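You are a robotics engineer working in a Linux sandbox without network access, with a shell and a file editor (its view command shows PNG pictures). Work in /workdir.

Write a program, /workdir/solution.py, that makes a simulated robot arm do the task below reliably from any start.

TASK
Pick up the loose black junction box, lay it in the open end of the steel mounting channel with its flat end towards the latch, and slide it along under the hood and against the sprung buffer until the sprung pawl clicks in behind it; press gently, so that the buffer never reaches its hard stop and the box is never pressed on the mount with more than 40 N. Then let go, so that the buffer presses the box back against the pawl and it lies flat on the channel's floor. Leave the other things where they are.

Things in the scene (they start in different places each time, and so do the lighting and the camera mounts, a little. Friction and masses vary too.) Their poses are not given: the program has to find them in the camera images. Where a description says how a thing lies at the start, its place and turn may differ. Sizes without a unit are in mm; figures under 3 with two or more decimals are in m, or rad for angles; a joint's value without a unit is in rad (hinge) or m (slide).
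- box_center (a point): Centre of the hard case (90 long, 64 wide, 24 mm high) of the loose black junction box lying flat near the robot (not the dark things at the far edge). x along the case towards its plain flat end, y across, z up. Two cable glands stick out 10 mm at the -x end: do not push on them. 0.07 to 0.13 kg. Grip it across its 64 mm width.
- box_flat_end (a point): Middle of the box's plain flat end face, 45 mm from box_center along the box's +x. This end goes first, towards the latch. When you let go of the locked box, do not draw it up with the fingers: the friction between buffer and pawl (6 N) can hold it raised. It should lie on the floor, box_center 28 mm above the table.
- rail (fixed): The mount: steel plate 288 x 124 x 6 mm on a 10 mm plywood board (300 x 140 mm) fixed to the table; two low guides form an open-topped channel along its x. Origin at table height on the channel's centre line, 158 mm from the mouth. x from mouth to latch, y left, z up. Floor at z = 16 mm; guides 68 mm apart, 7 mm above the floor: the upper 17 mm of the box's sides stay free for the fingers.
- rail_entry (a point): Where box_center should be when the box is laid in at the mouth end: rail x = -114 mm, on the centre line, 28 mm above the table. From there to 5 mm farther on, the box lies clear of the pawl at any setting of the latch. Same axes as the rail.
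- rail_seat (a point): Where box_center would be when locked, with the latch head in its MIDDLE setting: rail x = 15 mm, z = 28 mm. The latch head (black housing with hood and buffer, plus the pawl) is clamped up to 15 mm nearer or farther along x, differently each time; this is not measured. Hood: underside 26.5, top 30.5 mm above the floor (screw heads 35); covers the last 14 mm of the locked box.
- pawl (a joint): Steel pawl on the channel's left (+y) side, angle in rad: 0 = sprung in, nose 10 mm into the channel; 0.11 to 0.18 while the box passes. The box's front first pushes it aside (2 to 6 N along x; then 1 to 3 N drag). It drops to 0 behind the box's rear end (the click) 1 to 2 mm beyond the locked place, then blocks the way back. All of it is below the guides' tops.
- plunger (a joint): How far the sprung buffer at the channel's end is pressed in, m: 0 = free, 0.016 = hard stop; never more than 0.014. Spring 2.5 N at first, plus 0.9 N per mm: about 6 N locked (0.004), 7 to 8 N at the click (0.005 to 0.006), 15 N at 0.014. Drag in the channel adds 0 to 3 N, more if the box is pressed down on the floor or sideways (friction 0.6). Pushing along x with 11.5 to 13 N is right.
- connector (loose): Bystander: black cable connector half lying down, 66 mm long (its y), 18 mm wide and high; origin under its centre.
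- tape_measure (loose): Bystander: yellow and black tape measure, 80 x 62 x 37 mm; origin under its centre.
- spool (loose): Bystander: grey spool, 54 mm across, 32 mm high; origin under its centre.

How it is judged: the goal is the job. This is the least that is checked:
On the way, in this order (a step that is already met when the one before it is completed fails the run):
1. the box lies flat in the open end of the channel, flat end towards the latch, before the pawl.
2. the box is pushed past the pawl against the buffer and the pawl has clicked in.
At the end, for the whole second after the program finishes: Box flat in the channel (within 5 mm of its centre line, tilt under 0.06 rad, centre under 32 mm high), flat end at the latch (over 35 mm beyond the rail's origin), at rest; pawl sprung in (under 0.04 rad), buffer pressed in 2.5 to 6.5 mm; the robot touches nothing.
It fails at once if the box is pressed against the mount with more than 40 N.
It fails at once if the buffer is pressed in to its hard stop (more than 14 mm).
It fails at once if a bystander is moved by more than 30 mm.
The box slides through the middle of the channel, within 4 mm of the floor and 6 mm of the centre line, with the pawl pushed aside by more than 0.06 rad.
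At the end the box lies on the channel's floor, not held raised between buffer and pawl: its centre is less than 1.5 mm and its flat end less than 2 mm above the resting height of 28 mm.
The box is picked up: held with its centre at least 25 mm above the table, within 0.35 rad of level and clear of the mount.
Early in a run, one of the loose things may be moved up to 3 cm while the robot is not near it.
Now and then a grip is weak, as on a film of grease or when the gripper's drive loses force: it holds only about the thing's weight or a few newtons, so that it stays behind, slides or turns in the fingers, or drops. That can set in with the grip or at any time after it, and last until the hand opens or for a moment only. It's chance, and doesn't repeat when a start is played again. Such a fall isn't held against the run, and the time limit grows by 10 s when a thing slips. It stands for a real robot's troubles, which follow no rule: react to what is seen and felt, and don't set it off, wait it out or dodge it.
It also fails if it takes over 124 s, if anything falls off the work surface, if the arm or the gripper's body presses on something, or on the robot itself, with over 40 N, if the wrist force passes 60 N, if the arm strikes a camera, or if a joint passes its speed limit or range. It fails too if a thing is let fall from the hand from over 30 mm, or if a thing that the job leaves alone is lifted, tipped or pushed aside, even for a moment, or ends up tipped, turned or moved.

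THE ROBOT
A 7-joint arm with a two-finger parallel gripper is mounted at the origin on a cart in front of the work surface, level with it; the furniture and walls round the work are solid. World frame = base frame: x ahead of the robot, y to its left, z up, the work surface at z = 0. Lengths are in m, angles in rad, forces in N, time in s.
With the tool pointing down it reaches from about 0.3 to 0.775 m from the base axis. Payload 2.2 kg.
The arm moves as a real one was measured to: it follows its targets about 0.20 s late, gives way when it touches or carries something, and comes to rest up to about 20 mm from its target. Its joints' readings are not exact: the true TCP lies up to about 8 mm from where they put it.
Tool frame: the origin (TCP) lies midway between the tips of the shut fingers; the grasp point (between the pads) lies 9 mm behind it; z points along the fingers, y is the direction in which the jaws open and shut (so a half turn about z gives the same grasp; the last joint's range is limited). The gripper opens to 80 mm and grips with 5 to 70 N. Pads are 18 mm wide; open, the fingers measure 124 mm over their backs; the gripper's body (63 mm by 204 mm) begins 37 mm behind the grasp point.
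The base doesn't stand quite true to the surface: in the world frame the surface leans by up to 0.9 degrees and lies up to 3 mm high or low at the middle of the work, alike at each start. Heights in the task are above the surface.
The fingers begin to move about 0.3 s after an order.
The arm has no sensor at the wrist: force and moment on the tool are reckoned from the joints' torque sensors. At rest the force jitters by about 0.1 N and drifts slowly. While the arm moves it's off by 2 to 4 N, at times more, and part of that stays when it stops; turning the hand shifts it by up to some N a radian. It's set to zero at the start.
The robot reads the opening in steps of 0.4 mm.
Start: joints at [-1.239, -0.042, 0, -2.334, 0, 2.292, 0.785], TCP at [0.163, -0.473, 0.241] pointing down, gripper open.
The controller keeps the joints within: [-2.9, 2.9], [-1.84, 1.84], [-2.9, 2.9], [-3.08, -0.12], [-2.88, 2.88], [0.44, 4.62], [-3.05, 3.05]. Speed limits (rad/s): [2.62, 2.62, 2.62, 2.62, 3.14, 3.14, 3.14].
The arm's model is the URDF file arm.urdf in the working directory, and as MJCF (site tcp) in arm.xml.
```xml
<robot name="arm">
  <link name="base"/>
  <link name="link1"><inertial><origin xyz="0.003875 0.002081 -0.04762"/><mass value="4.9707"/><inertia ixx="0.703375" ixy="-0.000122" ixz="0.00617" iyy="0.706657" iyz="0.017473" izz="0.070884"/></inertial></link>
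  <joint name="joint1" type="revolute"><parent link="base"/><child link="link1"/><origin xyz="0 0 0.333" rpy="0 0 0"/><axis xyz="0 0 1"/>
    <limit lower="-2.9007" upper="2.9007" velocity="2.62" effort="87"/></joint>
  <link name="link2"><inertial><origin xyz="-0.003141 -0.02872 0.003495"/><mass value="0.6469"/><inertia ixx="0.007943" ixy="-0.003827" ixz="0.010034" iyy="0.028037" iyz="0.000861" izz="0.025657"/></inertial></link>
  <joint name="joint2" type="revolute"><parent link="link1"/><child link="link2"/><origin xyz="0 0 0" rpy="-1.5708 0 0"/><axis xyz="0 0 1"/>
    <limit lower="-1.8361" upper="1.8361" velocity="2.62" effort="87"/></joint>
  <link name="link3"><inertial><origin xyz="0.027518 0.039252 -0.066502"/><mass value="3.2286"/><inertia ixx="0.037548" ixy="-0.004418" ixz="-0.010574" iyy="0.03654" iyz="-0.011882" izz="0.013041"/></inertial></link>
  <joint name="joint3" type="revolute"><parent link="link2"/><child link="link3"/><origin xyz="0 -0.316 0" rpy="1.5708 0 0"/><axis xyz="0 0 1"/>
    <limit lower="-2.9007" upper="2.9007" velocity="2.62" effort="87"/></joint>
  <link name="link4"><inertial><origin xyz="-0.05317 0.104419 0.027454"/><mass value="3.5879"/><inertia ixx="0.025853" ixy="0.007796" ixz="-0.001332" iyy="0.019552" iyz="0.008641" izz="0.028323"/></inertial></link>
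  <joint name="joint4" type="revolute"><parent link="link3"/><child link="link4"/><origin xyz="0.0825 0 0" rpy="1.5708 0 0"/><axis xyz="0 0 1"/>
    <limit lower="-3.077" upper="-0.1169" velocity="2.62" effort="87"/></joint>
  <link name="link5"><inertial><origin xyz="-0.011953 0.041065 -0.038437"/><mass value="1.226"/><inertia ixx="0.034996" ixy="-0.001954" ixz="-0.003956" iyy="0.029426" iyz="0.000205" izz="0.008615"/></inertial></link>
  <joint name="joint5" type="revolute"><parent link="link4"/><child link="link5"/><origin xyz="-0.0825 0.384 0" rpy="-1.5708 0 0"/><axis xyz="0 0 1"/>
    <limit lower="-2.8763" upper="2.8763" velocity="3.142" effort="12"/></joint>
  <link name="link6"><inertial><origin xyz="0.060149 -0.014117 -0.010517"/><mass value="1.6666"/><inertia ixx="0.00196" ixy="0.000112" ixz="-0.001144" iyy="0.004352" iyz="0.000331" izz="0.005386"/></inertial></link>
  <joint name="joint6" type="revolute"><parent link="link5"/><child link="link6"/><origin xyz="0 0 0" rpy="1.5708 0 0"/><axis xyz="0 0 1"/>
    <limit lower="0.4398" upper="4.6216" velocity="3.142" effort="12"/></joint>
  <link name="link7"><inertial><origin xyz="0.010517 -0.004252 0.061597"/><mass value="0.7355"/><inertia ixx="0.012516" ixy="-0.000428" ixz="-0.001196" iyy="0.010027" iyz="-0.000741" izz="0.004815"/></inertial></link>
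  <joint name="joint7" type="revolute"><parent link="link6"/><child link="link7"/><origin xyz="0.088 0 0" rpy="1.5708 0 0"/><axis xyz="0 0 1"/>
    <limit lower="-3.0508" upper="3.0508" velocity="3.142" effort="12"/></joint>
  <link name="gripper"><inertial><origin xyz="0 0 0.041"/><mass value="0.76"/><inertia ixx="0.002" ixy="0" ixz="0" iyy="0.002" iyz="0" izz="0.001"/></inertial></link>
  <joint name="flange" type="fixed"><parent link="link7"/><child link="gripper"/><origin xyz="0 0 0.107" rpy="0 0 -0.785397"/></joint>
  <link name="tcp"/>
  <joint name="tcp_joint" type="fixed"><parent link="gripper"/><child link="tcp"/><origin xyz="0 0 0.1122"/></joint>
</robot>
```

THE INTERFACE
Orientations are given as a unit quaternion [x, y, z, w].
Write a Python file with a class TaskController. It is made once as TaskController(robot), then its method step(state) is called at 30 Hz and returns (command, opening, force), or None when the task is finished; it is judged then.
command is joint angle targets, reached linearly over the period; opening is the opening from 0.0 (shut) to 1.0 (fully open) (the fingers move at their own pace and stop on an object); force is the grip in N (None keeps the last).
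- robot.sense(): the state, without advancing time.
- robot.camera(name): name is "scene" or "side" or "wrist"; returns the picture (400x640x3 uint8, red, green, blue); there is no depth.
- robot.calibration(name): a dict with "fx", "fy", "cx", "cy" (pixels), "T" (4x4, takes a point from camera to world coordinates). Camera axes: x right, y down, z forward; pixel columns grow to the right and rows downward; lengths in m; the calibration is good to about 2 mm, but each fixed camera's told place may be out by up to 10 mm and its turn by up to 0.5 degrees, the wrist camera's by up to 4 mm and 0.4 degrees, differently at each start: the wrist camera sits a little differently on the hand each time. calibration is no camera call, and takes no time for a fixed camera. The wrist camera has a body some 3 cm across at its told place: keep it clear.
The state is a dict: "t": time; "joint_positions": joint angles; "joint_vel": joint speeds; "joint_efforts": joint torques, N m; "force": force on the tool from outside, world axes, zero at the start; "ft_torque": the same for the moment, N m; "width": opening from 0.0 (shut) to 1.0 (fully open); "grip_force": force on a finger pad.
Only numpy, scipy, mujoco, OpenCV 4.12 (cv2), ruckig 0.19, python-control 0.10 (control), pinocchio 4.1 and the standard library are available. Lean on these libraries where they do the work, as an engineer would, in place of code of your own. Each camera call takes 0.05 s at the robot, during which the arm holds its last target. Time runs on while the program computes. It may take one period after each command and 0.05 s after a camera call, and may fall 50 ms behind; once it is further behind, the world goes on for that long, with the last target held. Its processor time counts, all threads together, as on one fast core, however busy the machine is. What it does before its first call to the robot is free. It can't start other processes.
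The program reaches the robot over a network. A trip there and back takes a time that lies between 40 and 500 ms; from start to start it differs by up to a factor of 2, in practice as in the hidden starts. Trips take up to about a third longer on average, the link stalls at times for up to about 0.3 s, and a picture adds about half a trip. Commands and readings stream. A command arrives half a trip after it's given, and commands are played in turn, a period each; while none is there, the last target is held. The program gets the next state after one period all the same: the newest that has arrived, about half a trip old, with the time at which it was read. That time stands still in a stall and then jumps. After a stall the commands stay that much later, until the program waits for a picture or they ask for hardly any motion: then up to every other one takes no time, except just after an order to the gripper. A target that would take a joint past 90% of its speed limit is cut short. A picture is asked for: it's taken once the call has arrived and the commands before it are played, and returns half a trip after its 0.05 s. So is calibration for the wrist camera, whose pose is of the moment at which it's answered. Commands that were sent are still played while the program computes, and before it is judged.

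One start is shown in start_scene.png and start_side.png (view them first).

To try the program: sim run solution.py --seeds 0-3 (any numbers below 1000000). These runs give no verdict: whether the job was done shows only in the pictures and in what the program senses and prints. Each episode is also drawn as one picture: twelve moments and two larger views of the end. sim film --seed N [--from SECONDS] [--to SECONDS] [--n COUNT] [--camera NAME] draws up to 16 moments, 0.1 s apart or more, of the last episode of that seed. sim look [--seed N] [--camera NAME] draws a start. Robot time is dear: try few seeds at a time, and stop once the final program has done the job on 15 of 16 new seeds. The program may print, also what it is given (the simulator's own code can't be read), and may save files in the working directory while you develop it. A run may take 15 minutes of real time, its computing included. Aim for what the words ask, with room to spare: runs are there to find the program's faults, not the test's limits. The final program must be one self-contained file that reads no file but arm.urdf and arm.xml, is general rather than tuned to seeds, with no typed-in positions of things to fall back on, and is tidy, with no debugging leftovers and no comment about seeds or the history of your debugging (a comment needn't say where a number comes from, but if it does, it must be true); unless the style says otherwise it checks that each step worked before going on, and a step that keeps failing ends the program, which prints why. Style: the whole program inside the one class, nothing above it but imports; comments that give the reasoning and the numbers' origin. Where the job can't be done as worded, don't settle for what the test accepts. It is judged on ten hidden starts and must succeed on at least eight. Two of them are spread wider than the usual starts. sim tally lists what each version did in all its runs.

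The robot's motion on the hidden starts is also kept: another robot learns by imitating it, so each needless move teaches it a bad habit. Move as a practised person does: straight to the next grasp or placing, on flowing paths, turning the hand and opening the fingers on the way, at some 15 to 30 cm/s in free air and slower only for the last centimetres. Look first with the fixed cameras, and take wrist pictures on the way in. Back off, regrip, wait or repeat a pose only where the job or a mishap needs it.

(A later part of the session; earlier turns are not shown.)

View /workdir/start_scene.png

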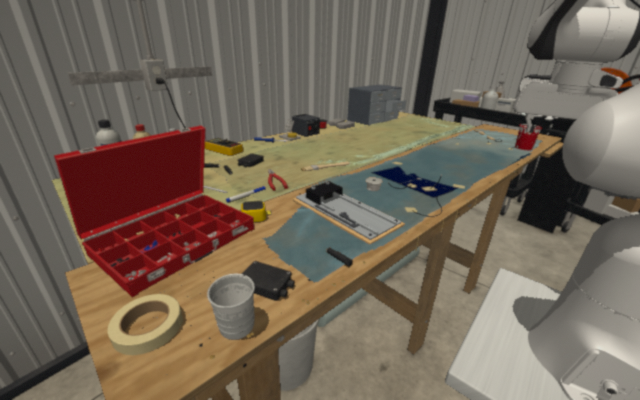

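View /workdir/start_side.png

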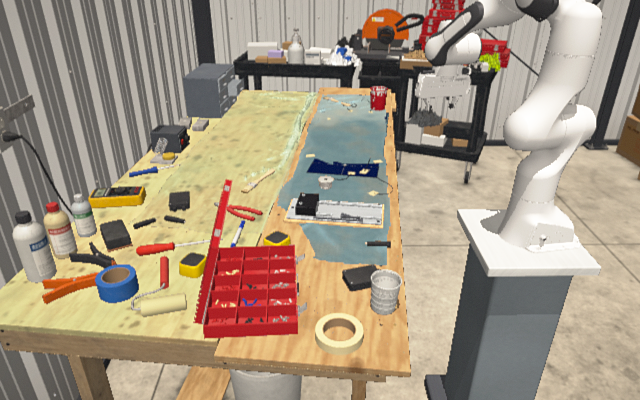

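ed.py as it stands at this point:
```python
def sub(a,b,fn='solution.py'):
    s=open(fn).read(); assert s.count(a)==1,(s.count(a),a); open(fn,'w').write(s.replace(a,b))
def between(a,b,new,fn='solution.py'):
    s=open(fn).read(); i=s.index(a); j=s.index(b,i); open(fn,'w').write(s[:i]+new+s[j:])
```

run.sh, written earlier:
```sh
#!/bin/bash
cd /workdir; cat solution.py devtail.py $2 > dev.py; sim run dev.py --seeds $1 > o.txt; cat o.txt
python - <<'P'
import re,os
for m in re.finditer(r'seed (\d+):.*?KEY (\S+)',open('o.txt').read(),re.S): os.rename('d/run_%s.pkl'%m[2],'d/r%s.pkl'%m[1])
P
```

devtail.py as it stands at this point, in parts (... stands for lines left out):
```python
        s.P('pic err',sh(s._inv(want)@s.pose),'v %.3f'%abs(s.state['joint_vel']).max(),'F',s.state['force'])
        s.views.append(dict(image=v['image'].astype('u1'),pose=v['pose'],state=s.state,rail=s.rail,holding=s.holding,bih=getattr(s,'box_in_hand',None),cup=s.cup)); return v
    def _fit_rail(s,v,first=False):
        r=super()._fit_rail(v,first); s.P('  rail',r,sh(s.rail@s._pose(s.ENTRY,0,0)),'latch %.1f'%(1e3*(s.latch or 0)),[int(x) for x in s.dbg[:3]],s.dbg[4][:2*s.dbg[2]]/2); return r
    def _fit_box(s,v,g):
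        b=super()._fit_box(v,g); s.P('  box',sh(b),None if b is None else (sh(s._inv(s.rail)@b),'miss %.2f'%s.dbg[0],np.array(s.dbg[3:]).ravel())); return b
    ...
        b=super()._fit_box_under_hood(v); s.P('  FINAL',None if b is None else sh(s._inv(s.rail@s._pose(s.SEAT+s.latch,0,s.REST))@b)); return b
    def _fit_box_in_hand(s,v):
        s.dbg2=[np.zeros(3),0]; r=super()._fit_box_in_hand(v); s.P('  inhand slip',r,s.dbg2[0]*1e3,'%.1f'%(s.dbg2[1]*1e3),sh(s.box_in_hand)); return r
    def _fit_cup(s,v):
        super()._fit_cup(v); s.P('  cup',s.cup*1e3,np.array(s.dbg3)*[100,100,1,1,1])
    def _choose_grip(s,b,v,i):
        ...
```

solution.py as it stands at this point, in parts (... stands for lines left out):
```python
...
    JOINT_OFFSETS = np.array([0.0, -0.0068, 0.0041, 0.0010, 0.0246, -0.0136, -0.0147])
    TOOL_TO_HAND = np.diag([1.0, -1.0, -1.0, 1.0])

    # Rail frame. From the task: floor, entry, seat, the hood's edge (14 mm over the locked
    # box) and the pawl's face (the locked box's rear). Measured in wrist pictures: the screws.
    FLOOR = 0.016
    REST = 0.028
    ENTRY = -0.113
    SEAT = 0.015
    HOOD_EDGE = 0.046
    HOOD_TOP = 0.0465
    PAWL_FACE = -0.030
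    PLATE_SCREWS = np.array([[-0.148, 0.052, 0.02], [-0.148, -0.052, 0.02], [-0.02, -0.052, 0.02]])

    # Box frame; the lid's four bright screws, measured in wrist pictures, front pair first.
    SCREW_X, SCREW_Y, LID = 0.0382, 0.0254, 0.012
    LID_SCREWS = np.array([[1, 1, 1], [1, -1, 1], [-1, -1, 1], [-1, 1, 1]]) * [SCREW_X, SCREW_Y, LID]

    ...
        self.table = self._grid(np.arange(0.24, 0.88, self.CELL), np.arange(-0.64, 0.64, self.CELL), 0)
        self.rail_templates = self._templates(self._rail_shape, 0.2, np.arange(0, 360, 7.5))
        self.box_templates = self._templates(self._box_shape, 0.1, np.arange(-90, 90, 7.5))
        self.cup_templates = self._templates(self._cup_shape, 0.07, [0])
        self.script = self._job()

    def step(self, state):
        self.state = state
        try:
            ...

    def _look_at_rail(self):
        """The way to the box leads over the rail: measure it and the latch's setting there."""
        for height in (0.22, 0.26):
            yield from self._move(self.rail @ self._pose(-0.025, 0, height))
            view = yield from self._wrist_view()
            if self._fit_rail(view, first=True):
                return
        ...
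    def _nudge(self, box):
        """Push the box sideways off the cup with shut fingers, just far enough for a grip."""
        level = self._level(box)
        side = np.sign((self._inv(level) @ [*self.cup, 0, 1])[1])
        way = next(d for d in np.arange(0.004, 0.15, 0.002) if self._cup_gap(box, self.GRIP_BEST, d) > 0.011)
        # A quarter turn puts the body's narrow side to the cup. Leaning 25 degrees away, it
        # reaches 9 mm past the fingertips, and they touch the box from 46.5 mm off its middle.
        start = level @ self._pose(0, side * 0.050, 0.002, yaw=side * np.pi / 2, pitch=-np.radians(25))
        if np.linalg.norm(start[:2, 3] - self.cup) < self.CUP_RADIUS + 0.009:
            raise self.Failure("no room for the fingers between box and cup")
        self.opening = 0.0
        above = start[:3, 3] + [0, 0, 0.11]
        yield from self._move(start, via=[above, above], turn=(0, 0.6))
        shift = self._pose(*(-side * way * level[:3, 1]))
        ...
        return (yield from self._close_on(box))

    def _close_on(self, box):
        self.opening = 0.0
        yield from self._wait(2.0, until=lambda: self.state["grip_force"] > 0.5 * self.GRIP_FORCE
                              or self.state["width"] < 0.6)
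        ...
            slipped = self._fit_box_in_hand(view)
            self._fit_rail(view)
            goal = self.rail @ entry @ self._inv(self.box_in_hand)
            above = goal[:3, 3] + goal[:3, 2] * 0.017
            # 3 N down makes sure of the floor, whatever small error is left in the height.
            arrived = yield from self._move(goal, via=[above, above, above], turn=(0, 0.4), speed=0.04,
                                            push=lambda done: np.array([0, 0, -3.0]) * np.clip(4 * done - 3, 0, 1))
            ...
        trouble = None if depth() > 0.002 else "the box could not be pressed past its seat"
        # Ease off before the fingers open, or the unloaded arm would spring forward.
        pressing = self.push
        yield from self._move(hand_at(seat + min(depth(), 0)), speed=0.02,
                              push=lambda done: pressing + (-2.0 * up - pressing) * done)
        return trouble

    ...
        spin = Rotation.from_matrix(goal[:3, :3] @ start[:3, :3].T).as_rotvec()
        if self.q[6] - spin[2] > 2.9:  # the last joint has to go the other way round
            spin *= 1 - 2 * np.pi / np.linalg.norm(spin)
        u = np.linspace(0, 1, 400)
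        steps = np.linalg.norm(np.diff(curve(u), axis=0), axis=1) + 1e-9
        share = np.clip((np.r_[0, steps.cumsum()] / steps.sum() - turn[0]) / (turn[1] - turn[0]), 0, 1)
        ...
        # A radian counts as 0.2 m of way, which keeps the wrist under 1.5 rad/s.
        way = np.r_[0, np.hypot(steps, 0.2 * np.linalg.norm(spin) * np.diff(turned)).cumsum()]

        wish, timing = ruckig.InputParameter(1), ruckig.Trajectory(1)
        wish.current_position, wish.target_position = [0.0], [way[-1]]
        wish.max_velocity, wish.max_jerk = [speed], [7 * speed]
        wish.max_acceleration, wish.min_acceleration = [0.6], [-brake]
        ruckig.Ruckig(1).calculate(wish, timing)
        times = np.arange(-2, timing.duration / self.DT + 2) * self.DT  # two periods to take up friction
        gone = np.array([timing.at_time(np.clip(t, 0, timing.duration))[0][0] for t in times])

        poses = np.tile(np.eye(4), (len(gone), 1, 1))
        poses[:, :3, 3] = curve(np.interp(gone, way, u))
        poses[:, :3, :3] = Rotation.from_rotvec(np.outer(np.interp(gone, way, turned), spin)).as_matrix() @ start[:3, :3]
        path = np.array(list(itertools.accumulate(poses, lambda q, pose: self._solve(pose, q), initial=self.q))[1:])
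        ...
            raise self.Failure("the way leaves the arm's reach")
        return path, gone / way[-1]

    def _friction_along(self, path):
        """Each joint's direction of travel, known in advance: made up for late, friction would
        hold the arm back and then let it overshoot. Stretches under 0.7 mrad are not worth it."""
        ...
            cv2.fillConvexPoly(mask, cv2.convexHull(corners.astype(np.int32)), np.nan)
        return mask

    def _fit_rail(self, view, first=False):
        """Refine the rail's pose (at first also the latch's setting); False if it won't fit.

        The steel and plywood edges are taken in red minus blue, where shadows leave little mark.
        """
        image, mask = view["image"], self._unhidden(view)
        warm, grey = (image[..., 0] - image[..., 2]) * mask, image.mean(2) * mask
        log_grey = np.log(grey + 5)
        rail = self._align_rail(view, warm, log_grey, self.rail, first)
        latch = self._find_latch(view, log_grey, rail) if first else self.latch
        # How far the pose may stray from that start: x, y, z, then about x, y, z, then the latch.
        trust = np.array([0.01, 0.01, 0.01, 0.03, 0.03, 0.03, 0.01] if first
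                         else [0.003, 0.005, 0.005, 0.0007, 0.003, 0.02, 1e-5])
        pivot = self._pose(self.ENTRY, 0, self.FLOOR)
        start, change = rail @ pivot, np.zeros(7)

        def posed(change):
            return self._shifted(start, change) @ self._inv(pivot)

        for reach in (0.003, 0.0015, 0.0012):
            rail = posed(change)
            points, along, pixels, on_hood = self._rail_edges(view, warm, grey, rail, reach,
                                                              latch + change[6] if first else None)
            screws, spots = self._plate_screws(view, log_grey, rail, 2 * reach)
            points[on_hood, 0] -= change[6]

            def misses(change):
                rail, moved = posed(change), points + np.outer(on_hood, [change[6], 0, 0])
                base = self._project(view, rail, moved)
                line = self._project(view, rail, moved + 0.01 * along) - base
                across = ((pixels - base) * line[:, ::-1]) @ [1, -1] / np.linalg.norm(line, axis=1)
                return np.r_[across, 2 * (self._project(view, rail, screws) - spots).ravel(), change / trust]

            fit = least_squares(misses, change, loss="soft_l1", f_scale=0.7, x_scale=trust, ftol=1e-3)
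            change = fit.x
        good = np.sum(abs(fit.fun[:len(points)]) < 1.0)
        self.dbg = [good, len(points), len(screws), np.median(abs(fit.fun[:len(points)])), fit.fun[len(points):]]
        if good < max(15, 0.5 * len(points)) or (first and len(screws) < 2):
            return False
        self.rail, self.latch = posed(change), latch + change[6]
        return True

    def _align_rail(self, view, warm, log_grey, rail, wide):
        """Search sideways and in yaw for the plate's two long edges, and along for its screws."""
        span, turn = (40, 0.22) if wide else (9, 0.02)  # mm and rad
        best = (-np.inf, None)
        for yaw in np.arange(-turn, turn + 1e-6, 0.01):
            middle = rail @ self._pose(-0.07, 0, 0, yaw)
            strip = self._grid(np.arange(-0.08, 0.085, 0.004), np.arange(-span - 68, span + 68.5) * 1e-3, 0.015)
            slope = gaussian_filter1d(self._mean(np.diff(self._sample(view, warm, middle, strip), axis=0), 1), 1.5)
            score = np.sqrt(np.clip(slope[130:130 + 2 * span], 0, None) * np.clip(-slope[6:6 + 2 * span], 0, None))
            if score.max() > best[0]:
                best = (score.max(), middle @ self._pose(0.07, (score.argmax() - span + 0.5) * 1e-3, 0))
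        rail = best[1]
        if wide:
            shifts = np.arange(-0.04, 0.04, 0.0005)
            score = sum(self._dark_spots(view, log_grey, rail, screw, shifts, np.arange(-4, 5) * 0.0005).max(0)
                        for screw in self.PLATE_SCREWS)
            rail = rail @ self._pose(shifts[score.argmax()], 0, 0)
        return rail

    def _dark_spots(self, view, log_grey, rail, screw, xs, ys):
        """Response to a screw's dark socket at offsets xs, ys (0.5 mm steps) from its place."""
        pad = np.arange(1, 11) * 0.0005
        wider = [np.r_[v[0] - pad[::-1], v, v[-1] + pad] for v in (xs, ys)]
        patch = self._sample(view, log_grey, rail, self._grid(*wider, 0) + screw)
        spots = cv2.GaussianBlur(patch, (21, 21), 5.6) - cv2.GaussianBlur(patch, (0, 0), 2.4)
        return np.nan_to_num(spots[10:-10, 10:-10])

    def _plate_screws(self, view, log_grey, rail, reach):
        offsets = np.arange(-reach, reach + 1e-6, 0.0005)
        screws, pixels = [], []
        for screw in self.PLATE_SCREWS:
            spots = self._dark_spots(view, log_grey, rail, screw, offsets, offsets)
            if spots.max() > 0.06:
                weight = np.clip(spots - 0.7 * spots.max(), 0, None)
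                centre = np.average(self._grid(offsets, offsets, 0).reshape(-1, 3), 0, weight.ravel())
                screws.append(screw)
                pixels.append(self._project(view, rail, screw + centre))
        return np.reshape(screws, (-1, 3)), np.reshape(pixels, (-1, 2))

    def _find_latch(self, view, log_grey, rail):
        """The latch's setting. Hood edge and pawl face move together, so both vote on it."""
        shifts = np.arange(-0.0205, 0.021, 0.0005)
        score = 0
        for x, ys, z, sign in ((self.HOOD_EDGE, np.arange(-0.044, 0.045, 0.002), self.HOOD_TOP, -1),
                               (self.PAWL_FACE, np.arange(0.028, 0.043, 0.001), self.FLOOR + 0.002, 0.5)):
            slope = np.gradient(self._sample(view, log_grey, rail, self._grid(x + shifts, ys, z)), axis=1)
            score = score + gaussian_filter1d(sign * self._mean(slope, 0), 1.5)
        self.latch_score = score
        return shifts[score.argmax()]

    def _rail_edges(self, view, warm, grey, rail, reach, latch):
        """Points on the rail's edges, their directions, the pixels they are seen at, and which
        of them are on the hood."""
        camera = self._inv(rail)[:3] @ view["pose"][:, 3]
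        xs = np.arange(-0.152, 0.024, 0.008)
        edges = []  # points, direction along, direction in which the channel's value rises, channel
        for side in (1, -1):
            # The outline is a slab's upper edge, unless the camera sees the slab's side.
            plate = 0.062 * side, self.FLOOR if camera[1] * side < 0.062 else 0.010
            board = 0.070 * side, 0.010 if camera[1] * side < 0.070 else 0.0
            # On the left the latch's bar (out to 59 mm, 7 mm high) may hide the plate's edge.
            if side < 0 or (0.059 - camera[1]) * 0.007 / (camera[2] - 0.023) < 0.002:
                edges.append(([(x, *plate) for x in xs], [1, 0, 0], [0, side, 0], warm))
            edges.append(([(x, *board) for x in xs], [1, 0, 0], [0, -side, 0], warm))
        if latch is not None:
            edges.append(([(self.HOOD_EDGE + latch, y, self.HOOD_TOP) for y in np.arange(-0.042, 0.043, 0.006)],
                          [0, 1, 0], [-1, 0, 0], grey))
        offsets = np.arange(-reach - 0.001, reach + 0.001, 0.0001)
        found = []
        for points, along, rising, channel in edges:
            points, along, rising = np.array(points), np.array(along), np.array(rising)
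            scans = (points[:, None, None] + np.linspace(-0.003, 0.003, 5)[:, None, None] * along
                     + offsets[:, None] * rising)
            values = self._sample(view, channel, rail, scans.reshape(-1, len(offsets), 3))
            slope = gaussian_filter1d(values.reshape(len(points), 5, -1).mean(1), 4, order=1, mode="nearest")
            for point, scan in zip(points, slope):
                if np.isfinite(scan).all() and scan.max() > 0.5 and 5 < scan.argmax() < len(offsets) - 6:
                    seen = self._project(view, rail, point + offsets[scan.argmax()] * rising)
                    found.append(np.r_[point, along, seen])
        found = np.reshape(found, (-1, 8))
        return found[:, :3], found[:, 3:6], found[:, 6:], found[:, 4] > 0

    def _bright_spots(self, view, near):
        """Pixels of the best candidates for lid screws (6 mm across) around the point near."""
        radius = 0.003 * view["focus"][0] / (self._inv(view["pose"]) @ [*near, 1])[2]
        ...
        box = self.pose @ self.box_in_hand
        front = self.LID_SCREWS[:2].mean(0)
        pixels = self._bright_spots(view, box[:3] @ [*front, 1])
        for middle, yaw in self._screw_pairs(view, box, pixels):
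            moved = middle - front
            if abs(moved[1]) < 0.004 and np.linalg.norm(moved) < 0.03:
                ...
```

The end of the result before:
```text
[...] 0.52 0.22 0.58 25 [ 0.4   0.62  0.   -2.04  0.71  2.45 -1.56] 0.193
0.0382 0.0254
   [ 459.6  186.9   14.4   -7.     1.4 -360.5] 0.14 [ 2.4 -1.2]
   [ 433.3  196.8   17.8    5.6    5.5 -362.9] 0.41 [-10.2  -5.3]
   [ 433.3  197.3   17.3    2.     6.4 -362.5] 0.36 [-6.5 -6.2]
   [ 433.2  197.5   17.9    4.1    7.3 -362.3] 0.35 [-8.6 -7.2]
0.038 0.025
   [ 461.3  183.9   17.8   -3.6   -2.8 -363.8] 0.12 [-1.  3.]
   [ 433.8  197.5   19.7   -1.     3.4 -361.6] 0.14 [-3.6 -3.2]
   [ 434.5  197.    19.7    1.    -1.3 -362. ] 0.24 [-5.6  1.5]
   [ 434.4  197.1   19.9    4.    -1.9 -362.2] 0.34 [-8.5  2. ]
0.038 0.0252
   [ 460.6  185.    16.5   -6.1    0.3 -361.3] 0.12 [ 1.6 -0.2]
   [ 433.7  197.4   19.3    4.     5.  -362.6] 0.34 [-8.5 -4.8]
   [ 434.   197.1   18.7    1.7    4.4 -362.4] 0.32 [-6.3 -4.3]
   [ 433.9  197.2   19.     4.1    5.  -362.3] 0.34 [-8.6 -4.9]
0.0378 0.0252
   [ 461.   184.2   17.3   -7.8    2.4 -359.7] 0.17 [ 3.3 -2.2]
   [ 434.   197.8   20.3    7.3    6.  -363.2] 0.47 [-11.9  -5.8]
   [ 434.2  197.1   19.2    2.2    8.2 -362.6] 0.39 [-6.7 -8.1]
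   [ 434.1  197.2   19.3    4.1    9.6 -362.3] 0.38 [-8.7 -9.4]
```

```bash
cd /workdir; python - <<'E'
from ed import *
sub('0.0382, 0.0254, 0.012','0.038, 0.0251, 0.0135')
between('        u = np.linspace(0, 1, 400)','        wish, timing','''        fine = np.linspace(0, 1, 481)
        steps = np.linalg.norm(np.diff(curve(fine), axis=0), axis=1) + 1e-9
        share = np.clip((np.r_[0, steps.cumsum()] / steps.sum() - turn[0]) / (turn[1] - turn[0]), 0, 1)[::8]
        poses = np.tile(np.eye(4), (len(share), 1, 1))
        poses[:, :3, 3] = curve(fine[::8])
        poses[:, :3, :3] = Rotation.from_rotvec(np.outer(share ** 2 * (3 - 2 * share), spin)).as_matrix() @ start[:3, :3]
        knots = np.array(list(itertools.accumulate(poses[1:], lambda q, pose: self._solve(pose, q), initial=self.q)))
        limits = self.model.jnt_range + [0.05, -0.05]
        if np.any(knots < limits[:, 0]) or np.any(knots > limits[:, 1]) or abs(np.diff(knots, axis=0)).max() > 0.5:
            raise self.Failure("the way leaves the arm's reach")
        joints = make_interp_spline(fine[::8], knots)
        # A radian of the fastest joint counts as 0.2 m of way, which keeps it under 1.5 rad/s.
        swings = 0.2 * abs(np.diff(joints(fine), axis=0)).max(1)
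        way = np.r_[0, np.linalg.norm([steps, swings], 3, axis=0).cumsum()]

''')
between('\n        poses = np.tile(np.eye(4), (len(gone)','    def _friction_along','''        return joints(np.interp(gone, way, fine)), gone / way[-1]

''')
between('        # A quarter turn puts','        self.opening = 0.0\n        above','''        # A quarter turn puts the body's narrow side to the cup, and the hand leans away from it
        # as far as need be. The fingers (18 mm wide) come down 3.5 mm clear of the lid's edge.
        for lean in np.radians(np.arange(0, 26, 5)):
            offset = 0.0355 + 0.009 / np.cos(lean) + 0.010 * np.tan(lean)
            room = abs(cup) - self.CUP_RADIUS - (offset + 0.0315 * np.cos(lean) - 0.046 * np.sin(lean))
            if room > 0.007:
                break
        if room < 0:
            raise self.Failure("no room for the hand between box and cup")
        start = level @ self._pose(0, side * offset, 0.002, yaw=side * np.pi / 2, pitch=-lean)
''')
sub("        side = np.sign((self._inv(level) @ [*self.cup, 0, 1])[1])\n","        cup = (self._inv(level) @ [*self.cup, 0, 1])[1]\n        side = np.sign(cup)\n")
sub("            above = goal[:3, 3] + goal[:3, 2] * 0.017\n","            above = goal[:3, 3] + goal[:3, 2] * 0.85 * (self.pose[2, 3] - goal[2, 3])\n")
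between('        for middle, yaw in self._screw_pairs(view, box, pixels):','    def _fit_cup','''        # However it slips, the pads keep the box centred and square.
        pairs = [(middle - front, yaw) for middle, yaw in self._screw_pairs(view, box, pixels)
                 if abs(middle[1]) < 0.002 and abs(yaw) < 0.03 and np.linalg.norm(middle - front) < 0.03]
        if not pairs:
            return True
        moved, yaw = min(pairs, key=lambda pair: np.linalg.norm(pair[0]))
        self.dbg2 = [moved.copy(), yaw]
        slipped = np.linalg.norm(moved) > 0.004
        if slipped:  # slid or turned: either way its lowest edge is about that much lower
            moved[2] = -abs(moved[2])
        self.box_in_hand = self.box_in_hand @ self._pose(*(front + moved), yaw) @ self._pose(*-front)
        return slipped

''')
# latch from the hood's washers
between('    def _fit_rail(self','    def _bright_spots','''    def _fit_rail(self, view, first=False):
        """Refine the rail's pose (at first also the latch's setting); False if it won't fit.

        The steel and plywood edges are taken in red minus blue, where shadows leave little mark.
        """
        image, mask = view["image"], self._unhidden(view)
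        warm, log_grey = (image[..., 0] - image[..., 2]) * mask, np.log(image.mean(2) + 5) * mask
        # How far the pose may stray from the start: along x, y, z, then about x, y, z. Roll
        # shows badly from close by, so later pictures leave it nearly alone.
        trust = np.array([0.01, 0.01, 0.01, 0.005, 0.005, 0.03] if first
                         else [0.003, 0.005, 0.005, 0.0007, 0.003, 0.02])
        pivot = self._pose(self.ENTRY, 0, self.FLOOR)
        start, change = self._align_rail(view, warm, log_grey, first) @ pivot, np.zeros(6)

        def posed(change):
            return self._shifted(start, change) @ self._inv(pivot)

        for reach in (0.004, 0.002, 0.0012):
            points, pixels = self._rail_edges(view, warm, posed(change), reach)
            screws, spots = self._plate_screws(view, log_grey, posed(change), 2 * reach)

            def misses(change):
                rail = posed(change)
                base = self._project(view, rail, points)
                line = self._project(view, rail, points + [0.01, 0, 0]) - base
                across = ((pixels - base) * line[:, ::-1]) @ [1, -1] / np.linalg.norm(line, axis=1)
                return np.r_[across, 2 * (self._project(view, rail, screws) - spots).ravel(), change / trust]

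            fit = least_squares(misses, change, loss="soft_l1", f_scale=0.7, x_scale=trust, ftol=1e-3)
            change = fit.x
        good = np.sum(abs(fit.fun[:len(points)]) < 1.0)
        self.dbg = [good, len(points), len(screws), 0, fit.fun[len(points):]]
        if good < max(15, 0.5 * len(points)) or (first and len(screws) < 2):
            return False
        self.rail = posed(change)
        if first:
            self.latch = self._find_latch(view, log_grey)
        return self.latch is not None

    def _align_rail(self, view, warm, log_grey, wide):
        """Search sideways and in yaw for the plate's two long edges, and along for its screws."""
        span, turn = (40, 0.22) if wide else (9, 0.02)  # mm and rad
        strip = self._grid(np.arange(-0.08, 0.085, 0.004), np.arange(-span - 68, span + 68.5) * 1e-3, 0.015)
        best = (-np.inf, None)
        for yaw in np.arange(-turn, turn + 1e-6, 0.01):
            middle = self.rail @ self._pose(-0.07, 0, 0, yaw)
            slope = gaussian_filter1d(self._mean(np.diff(self._sample(view, warm, middle, strip), axis=0), 1), 1.5)
            left, right = slope[130:130 + 2 * span], -slope[6:6 + 2 * span]  # 124 mm apart
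            score = np.clip(left, 0, None) * np.clip(right, 0, None)
            if score.max() > best[0]:
                best = (score.max(), middle @ self._pose(0.07, (score.argmax() - span + 0.5) * 1e-3, 0))
        rail = best[1]
        if wide:
            shifts = np.arange(-0.045, 0.045, 0.0005)
            score = sum(self._respond(view, log_grey, rail, screw, shifts, 0.003, self.socket).max(0)
                        for screw in self.PLATE_SCREWS)
            rail = rail @ self._pose(shifts[score.argmax()], 0, 0)
        return rail

    @staticmethod
    def _ring_kernel(bright, dark):
        """Contrast between two sets of rings, each given as (inner, outer) radii, at 0.5 mm."""
        radius = np.hypot(*np.mgrid[-15:16, -15:16]) * 0.0005
        areas = [sum((radius >= inner) & (radius <= outer) for inner, outer in rings) for rings in (bright, dark)]
        return (areas[0] / areas[0].sum() - areas[1] / areas[1].sum()).astype(np.float32)

    def _respond(self, view, log_grey, rail, point, xs, reach, kernel):
        """The kernel's response at offsets xs (0.5 mm steps) and up to reach aside from point."""
        aside = round(reach / 0.0005) + 15
        grid = self._grid(xs[0] + np.arange(-15, len(xs) + 15) * 0.0005, np.arange(-aside, aside + 1) * 0.0005, 0)
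        patch = self._sample(view, log_grey, rail, grid + point)
        seen = cv2.erode(np.isfinite(patch).astype(np.uint8), np.ones(kernel.shape))
        return (cv2.filter2D(np.nan_to_num(patch), -1, kernel) * seen)[15:-15, 15:-15]

    def _plate_screws(self, view, log_grey, rail, reach):
        """The plate's screws that can be made out, and their pixels."""
        offsets = np.arange(-round(reach / 0.0005), round(reach / 0.0005) + 1) * 0.0005
        screws, pixels = [], []
        for screw in self.PLATE_SCREWS:
            response = self._respond(view, log_grey, rail, screw, offsets, reach, self.socket)
            if response.max() > 0.15 and response.all():
                weight = np.clip(response - 0.8 * response.max(), 0, None)
                centre = np.average(self._grid(offsets, offsets, 0).reshape(-1, 3), 0, weight.ravel())
                screws.append(screw)
                pixels.append(self._project(view, rail, screw + centre))
        return np.reshape(screws, (-1, 3)), np.reshape(pixels, (-1, 2))

    def _find_latch(self, view, log_grey):
        """The latch's setting from the two bright washers on its black hood, or None."""
        shifts = np.arange(-0.02, 0.02, 0.0005)
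        score = np.min([self._respond(view, log_grey, self.rail, washer, shifts, 0.002, self.washer).max(0)
                        for washer in self.HOOD_WASHERS], 0)
        self.dbg.append(score.max())
        if score.max() < 0.2:
            return None
        return np.average(shifts, weights=np.clip(score - 0.8 * score.max(), 0, None))

    def _rail_edges(self, view, warm, rail, reach):
        """Points on the long edges of plate and board, and the pixels those edges are seen at."""
        camera = self._inv(rail)[:3] @ view["pose"][:, 3]
        edges = []  # y, z, and the direction in y that leads onto the plywood
        for side in (1, -1):
            # The outline is a slab's upper edge, unless the camera sees the slab's side.
            edges.append((0.070 * side, 0.010 if camera[1] * side < 0.070 else 0.0, -side))
            # On the left the latch's bar (out to 59 mm, 7 mm high) may hide the plate's edge.
            if side < 0 or (0.059 - camera[1]) * 0.007 / (camera[2] - 0.023) < 0.002:
                edges.append((0.062 * side, self.FLOOR if camera[1] * side < 0.062 else 0.010, side))
        xs = np.arange(-0.152, 0.024, 0.008)
        offsets = np.arange(-reach - 0.001, reach + 0.001, 0.0001)
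        found = []
        for y, z, towards in edges:
            scans = self._grid(np.add.outer(xs, np.linspace(-0.003, 0.003, 5)).ravel(), y + towards * offsets, z)
            values = self._sample(view, warm, rail, scans).reshape(len(offsets), len(xs), 5).mean(2)
            for x, slope in zip(xs, gaussian_filter1d(values.T, 4, order=1, mode="nearest")):
                if np.isfinite(slope).all() and slope.max() > 0.5 and 5 < slope.argmax() < len(offsets) - 6:
                    seen = self._project(view, rail, np.array([x, y + towards * offsets[slope.argmax()], z]))
                    found.append([x, y, z, *seen])
        return np.hsplit(np.reshape(found, (-1, 5)), [3])

''')
between('    # Rail frame. From the task','    FLOOR =','''    # Rail frame. Floor, resting height and seat are the task's; the entry is 1 mm into the span
    # it gives. Screws and washers (latch in its middle setting) were measured in wrist pictures.
''')
between('    HOOD_EDGE =','    PLATE_SCREWS','    HOOD_WASHERS = np.array([[0.093, 0.028, 0.051], [0.093, -0.028, 0.051]])\n')
sub('''0.07, [0])
''','''0.07, [0])
        self.socket = self._ring_kernel(bright=[(0.003, 0.007)], dark=[(0, 0.0022)])
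        self.washer = self._ring_kernel(bright=[(0.0025, 0.0047)], dark=[(0, 0.0018), (0.0058, 0.0075)])
''')
sub('''        for height in (0.22, 0.26):
            yield from self._move(self.rail @ self._pose(-0.025, 0, height))
''','''        for height in (0.25, 0.29):  # tipped to look ahead, the camera sees from mouth to hood
            yield from self._move(self.rail @ self._pose(-0.01, 0, height, pitch=-0.15))
''')
sub('speed=0.02,\n','speed=0.06,\n')
sub("s.dbg[4][:2*s.dbg[2]]/2)","s.dbg[4][:2*s.dbg[2]]/2,s.dbg[5:])",'devtail.py')
E
OMP_NUM_THREADS=1 python osim.py | head -10; ./run.sh 1,5,8,9
```

```text
[[ 0.1  0.  -0.1  0.   0.1  0.   2.7]
 [ 0.   0.1 -0.   0.  -0.   0.   2. ]
 [ 0.  -0.  -0.1  0.  -0.   0.2  1.6]
 [ 0.  -0.2 -0.1  0.   0.  -0.1  2. ]
 [ 0.   0.1 -0.   0.   0.   0.   1.5]
 [-0.   0.1  0.   0.  -0.   0.   1.1]
 [ 0.  -0.  -0.   0.   0.  -0.   1.5]
 [ 0.  -0.  -0.   0.   0.  -0.   2.9]
 [-0.1  0.   0.1  0.  -0.1 -0.   1.5]
 [-0.   0.2  0.   0.  -0.   0.1  0.9]]
seed 1: ran (24.15 s, 0.25 s of it while the program computed)
  peaks (forces smoothed over 0.04 s; joint_speed as a share of its limit): {'wrist_N': 10.95, 'joint_speed': 0.25}
  printed:
    0.00 rough [580.  -85.  130.9] [515. 195.   0.] [0.45 0.32] [0.35 0.89 0.68] mount [76.9   9.68 92.83] trip 0.28
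    4.97 pic err [ 0.6  0.9 -0.3 -0.1  0.7  2.4] v 0.003 F [0.28 4.65 1.05]
    4.97   rail True [481.3 -94.1   3.9   0.1   0.4  83.4] latch -4.3 [88, 88, 3] [ 0.36 -0.19  0.13  0.15  0.21  0.06] [np.float32(0.730861)]
    7.60 pic err [-0.6 -1.1 -0.7 -0.3  3.2 -2.6] v 0.004 F [1.09 3.88 0.57]
    7.60   box [543.7 179.5  17.8   3.6   1.5 -16.6] (array([ -28. ,  267.5,   13.9,    3.5,    1.1, -100.1]), 'miss 0.20', array([0.63, 0.03, 0.  , 0.  ], dtype=float32))
    7.60   cup [448.04 313.99] [ 5.01  0.86 47.   -2.   -1.  ]
    7.60   grip -0.003999999999999976 gap 0.03358139909967393
    10.16 closed None w 0.790 40.1 [ 4.6  2.   1.2  0.8 -2.7  3.1] F [1.38 4.86 1.1 ]
    12.77 pic err [-1.  -0.1 -0.8  0.6  3.1  1.5] v 0.003 F [0.57 5.86 1.16]
    12.77   inhand slip False [-0.    0.29  0.43] 7.1 [ 4.6  0.   1.6 -0.  -2.7  7.1]
    12.77   rail True [481.2 -93.9   4.1   0.2   0.4  83.4] latch -4.3 [38, 38, 0] [] []
    14.68 settled err [-0.8  0.9  0.6  0.5  2.4  1.8] F [0.23 5.48 2.79] M [0.15 0.09 0.44] w 0.790
    17.89 settled err [-2.2 -2.6  0.6  0.5  7.2 -1.6] F [-8.32  4.6   1.18] M [-0.47  1.94  0.54] w 0.790
    18.46 settled err [-1.6 -2.6  0.7  0.3  6.5 -1.6] F [-9.86  3.48  1.4 ] M [-0.53  2.07  0.45] w 0.790
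    19.03 settled err [-1.  -2.6  0.7  0.2  5.8 -1.5] F [-9.94  2.09  1.05] M [-0.59  2.18  0.35] w 0.790
    22.66 pic err [ 0.7 -1.2  1.4 -0.8 -3.7 -2.6] v 0.001 F [1.84 5.44 0.4 ]
    22.66   rail True [481.4 -93.9   3.8   0.2   1.2  83.2] latch -4.3 [86, 86, 3] [ 0.06 -0.4  -0.02  0.05 -0.1   0.15] []
    22.66   box None None
    22.66   FINAL [-1.6 -2.   0.2  0.   0.  -4. ]
    The box is locked and lies flat.
    KEY 0.13664
seed 5: ran (50.65 s, 0.33 s of it while the program computed)
  peaks (forces smoothed over 0.04 s; joint_speed as a share of its limit): {'wrist_N': 10.02, 'joint_speed': 0.48}
  printed:
    0.00 rough [ 575.  -155.  -261.8] [ 460.   185.  -261.8] [0.46 0.31] [0.49 0.78 0.44] mount [72.99 13.02 95.5 ] trip 0.37
    5.58 pic err [ 0.2  1.3 -0.3  0.   0.8  2.4] v 0.002 F [-1.04 -2.76 -0.13]
    5.58   rail True [ 476.9 -132.2    4.1   -0.     0.2 -186.5] latch -12.5 [88, 88, 3] [-0.16 -0.22  0.38  0.19  0.65  0.01] [np.float32(0.8548623)]
    8.58 pic err [ 0.1 -1.  -1.1 -1.8  3.5 -2.7] v 0.004 F [-0.28 -2.58  0.19]
    8.58   box [ 434.3  197.1   18.1    1.6    3.3 -362.8] (array([-215.9,  315.7,   13.9,    1.6,    3.1, -176.2]), 'miss 0.16', array([1.01, 0.02, 0.03, 0.  ], dtype=float32))
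    8.58   cup [448.02 313.  ] [  5.53   1.47  60.   -12.     3.  ]
    8.58   grip None gap None
    15.83 pic err [-0.1  1.   1.3  3.1 -2.3 -0.5] v 0.001 F [-0.54 -1.59 -0.4 ]
    15.83   box [ 420.6  162.7   17.8    1.8    0.7 -366. ] (array([-222.9,  279.3,   13.6,    1.9,    0.5, -179.5]), 'miss 0.12', array([1.02, 0.27, 0.04, 0.04], dtype=float32))
    15.83   cup [453.04 316.  ] [ 6.15  1.14 55.    5.    3.  ]
    Going on at 15.8 s: the box had to be pushed clear of the cup
    15.83   grip -0.003999999999999976 gap 0.016773952255751172
    18.52 closed None w 0.790 40.0 [ 4.1  1.2  1.9  2.1 -2.5  0.9] F [-0.77 -2.58  0.94]
    21.42 pic err [-1.  -0.2 -0.9  0.1  3.5  1.5] v 0.003 F [ 0.51 -2.38  0.21]
    21.42   inhand slip True [13.86  0.03 15.98] -14.9 [ 18.    0.6 -14.    0.   -2.5 -14.9]
    21.42   rail True [ 476.9 -132.2    4.    -0.    -1.1 -185.9] latch -12.5 [37, 37, 0] [] []
    23.27 settled err [-2.8  0.1 -4.7  1.2  8.9 -2.4] F [-0.13 -2.2   0.3 ] M [-0.32  0.28  0.29] w 0.790
    26.33 pic err [ 0.5 -0.6  0.2 -0.1 -0.3 -1. ] v 0.002 F [-0.32 -2.29 -0.64]
    26.33   rail True [ 476.7 -132.     3.8   -0.1   -0.3 -186.9] latch -12.5 [82, 82, 3] [ 0.09 -0.1   0.08 -0.03  0.12  0.1 ] []
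    26.33   box [ 458.5 -129.1   32.2   -0.3   -1.8 -136.5] (array([-131.4,   -0.5,   28.4,   -0.2,   -1.6,   50.3]), 'miss 0.11', array([0.14, 0.11, 0.62, 0.37], dtype=float32))
    Going on at 26.3 s: the box slipped in the fingers
    26.33   grip -0.003999999999999976 gap 0.30358138260721446
    29.21 closed None w 0.790 40.0 [ 4.7 -0.7  1.8 -0.9 -2.9 -0.7] F [-0.83 -1.4   1.11]
    31.18 pic err [-0.8  0.9 -1.   0.3  2.9  2. ] v 0.002 F [-0.37 -1.8  -1.  ]
    31.18   inhand slip False [ 0.67 -0.23 -0.23] 27.0 [ 5.4 -1.3  1.6 -0.1 -2.9 27. ]
    31.18   rail True [ 476.7 -132.2    4.1   -0.    -2.1 -186. ] latch -12.5 [36, 36, 0] [] []
    33.12 settled err [-1.6 -0.  -1.5 -0.6  4.3  1.6] F [-0.55 -2.99  1.76] M [-0.56  0.28  0.27] w 0.795
    36.27 settled err [ 0.7 -1.7 -0.1 -3.1  2.8  5.4] F [-8.19 -2.13  0.18] M [-0.17  1.8   0.21] w 0.790
    40.34 pic err [ 0.9 -1.2  1.4 -0.4 -3.7 -2.7] v 0.002 F [-0.52 -2.86  0.25]
    40.34   rail True [ 476.7 -132.1    3.8   -0.1   -1.1 -186.8] latch -12.5 [82, 82, 3] [-0.02 -0.13  0.15 -0.07  0.03  0.17] []
    40.34   box None None
    40.34   FINAL [ -2.1  -0.7  -0.2   0.    0.  -27.8]
    Going on at 40.3 s: the box lies 2 mm short of its seat
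    40.34   grip -0.004 gap 0.34659586957179467
    43.08 closed None w 0.790 40.1 [ 5.3 -1.   1.   0.3 -2.7 -2. ] F [-4.96 -0.99  2.86]
    44.46 settled err [-1.8 -1.1  0.5 -2.2  8.2  2.5] F [-9.05 -5.2   2.07] M [-0.84  2.15  0.39] w 0.790
    45.08 settled err [-1.4 -1.1  0.5 -2.3  7.6  2.6] F [-10.36  -4.15   1.42] M [-0.52  2.45  0.49] w 0.790
    49.12 pic err [ 0.9 -1.2  1.4 -0.6 -3.7 -2.7] v 0.003 F [-0.95 -3.04 -0.38]
    49.12   rail True [ 476.8 -132.1    3.9   -0.1   -0.7 -186.9] latch -12.5 [82, 82, 3] [ 0.03 -0.11  0.15 -0.02  0.09  0.11] []
    49.12   box None None
    49.12   FINAL [-1.5 -1.5 -0.4  0.   0.  -3.5]
    The box is locked and lies flat.
    KEY 0.12756
seed 8: ran (24.3 s, 0.19 s of it while the program computed)
  peaks (forces smoothed over 0.04 s; joint_speed as a share of its limit): {'wrist_N': 10.0, 'joint_speed': 0.38}
  printed:
    0.00 rough [ 565. -105.    0.] [ 470.   120.  -392.7] [0.45 0.31] [0.31 0.6  0.65] mount [76.33 10.64 92.52] trip 0.31
    5.14 pic err [ 0.6  1.  -0.4  0.   0.8  2.4] v 0.002 F [5.03 0.8  0.28]
    5.14   rail True [448.  -87.9   3.7   1.   -0.7  13.7] latch 12.0 [88, 88, 3] [ 0.12  0.03 -0.25  0.36 -0.08 -0.35] [np.float32(0.94410133)]
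    7.80 pic err [ 0.1 -1.1 -0.7 -0.9  2.  -2.8] v 0.003 F [ 3.7  -1.38  1.68]
    7.80   box [ 493.7  134.5   17.6    0.2    8.3 -331.7] (array([ -64.3,  221.8,   13.6,   -1. ,    8.7, -345.3]), 'miss 0.51', array([0.67, 0.02, 0.04, 0.01], dtype=float32))
    7.80   cup [450. 310.] [  0.82   0.     8.     8.   -19.  ]
    7.80   grip -0.003999999999999976 gap 0.04420284826213108
    10.27 closed None w 0.790 40.1 [ 4.2  1.5  1.5  1.9 -2.3  0.7] F [4.25 0.05 1.08]
    12.92 pic err [-0.9 -0.1 -1.   0.5  3.3  1.6] v 0.002 F [ 5.47  1.91 -0.73]
    12.92   inhand slip False [-0.28 -0.05  0.27] 2.1 [ 3.9 -0.1  1.8 -0.  -2.3  2.1]
    12.92   rail True [448.  -87.5   4.1   1.1  -1.5  15.2] latch 12.0 [38, 38, 0] [] []
    14.84 settled err [-0.7  0.6  0.9  0.5  2.8  1.5] F [5.35 1.7  3.01] M [-0.07  0.22 -0.43] w 0.790
    18.32 settled err [-1.7 -1.5  0.1 -0.8  8.   1.6] F [-3.77 -0.16  0.34] M [-0.39  1.86 -0.4 ] w 0.790
    18.88 settled err [-1.1 -1.5  0.2 -0.9  7.4  1.6] F [-5.23  0.19  0.38] M [-0.4   1.99 -0.36] w 0.790
    22.82 pic err [ 0.7 -0.9  1.4 -0.6 -3.7 -2.5] v 0.002 F [ 6.11  0.54 -0.16]
    22.82   rail True [447.8 -87.6   3.8   1.   -0.5  14.2] latch 12.0 [86, 86, 3] [ 0.06  0.03 -0.04 -0.26  0.04  0.13] []
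    22.82   box None None
    22.82   FINAL [-1.1 -1.7  0.5  0.   0.  -1. ]
    The box is locked and lies flat.
    KEY 0.10639
seed 9: ran (25.82 s, 0.2 s of it while the program computed)
  peaks (forces smoothed over 0.04 s; joint_speed as a share of its limit): {'wrist_N': 11.78, 'joint_speed': 0.38}
  printed:
    0.00 rough [580. -90.   0.] [ 445.   165.  -130.9] [0.46 0.31] [0.3  0.66 0.61] mount [75.49 13.48 92.47] trip 0.29
    5.21 pic err [ 0.5  1.1 -0.4 -0.   0.8  2.4] v 0.003 F [-2.07  2.59 -0.53]
    5.21   rail True [477.3 -98.8   3.8  -0.6  -4.7  12.5] latch 7.3 [88, 88, 3] [-0.14  0.28  0.02  0.01  0.11 -0.22] [np.float32(0.7264308)]
    7.89 pic err [-0.1 -1.  -0.9 -0.7  2.5 -2.6] v 0.002 F [-0.57  1.65 -0.74]
    7.89   box [ 471.4  165.4   18.2    2.5   -2.3 -381.5] (array([-115.5,  264.2,   14.6,    1.2,    2.3, -394.1]), 'miss 0.14', array([0.5 , 0.  , 0.04, 0.01], dtype=float32))
    7.89   cup [452.56 317.05] [ 6.61  1.14 46.   -2.    7.  ]
    7.89   grip -0.003999999999999976 gap 0.013939637193013915
    10.62 closed None w 0.790 40.0 [ 4.8  0.8  1.5  1.8 -2.6  0.1] F [-0.62  1.62 -1.23]
    13.32 pic err [-1.2  0.2 -1.2  0.7  4.   1.3] v 0.004 F [-1.13  1.55 -2.46]
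    13.32   inhand slip False [-0.94 -0.16 -0.18] 2.6 [ 3.9 -0.3  1.3 -0.  -2.6  2.6]
    13.32   rail True [477.3 -98.4   4.3  -0.6  -5.1  12.6] latch 7.3 [33, 33, 0] [] []
    15.21 settled err [-1.   0.9  0.4  0.5  2.7  1.7] F [-1.94  2.91  2.55] M [-0.09  0.09 -0.14] w 0.790
    18.57 settled err [-3.1 -2.   0.  -1.5 10.   0.3] F [-11.66   0.42  -0.52] M [-0.65  1.85 -0.09] w 0.790
    19.21 settled err [-2.5 -2.   0.  -1.6  9.3  0.3] F [-11.46   0.39  -0.57] M [-0.66  2.01 -0.13] w 0.790
    19.75 settled err [-2.  -2.   0.1 -1.8  8.7  0.4] F [-12.04  -0.14  -0.97] M [-0.68  2.1  -0.09] w 0.790
    20.34 settled err [-1.3 -2.   0.1 -1.9  7.9  0.5] F [-12.54  -0.38  -1.42] M [-0.68  2.21 -0.1 ] w 0.790
    24.29 pic err [ 0.8 -1.1  1.4 -0.5 -3.5 -2.6] v 0.003 F [-0.79  1.14 -1.14]
    24.29   rail True [476.6 -98.6   3.7  -0.5  -5.7  13.4] latch 7.3 [85, 85, 3] [-0.1  -0.21  0.    0.13  0.09  0.04] []
    24.29   box None None
    24.29   FINAL [-1.2 -1.7 -0.2  0.   0.  -6. ]
    The box is locked and lies flat.
    KEY 0.11283
seed 1 drawn, picture: /workdir/pics/film_28_1.png
seed 5 drawn, picture: /workdir/pics/film_28_5.png
seed 8 drawn, picture: /workdir/pics/film_28_8.png
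seed 9 drawn, picture: /workdir/pics/film_28_9.png
4 run
```

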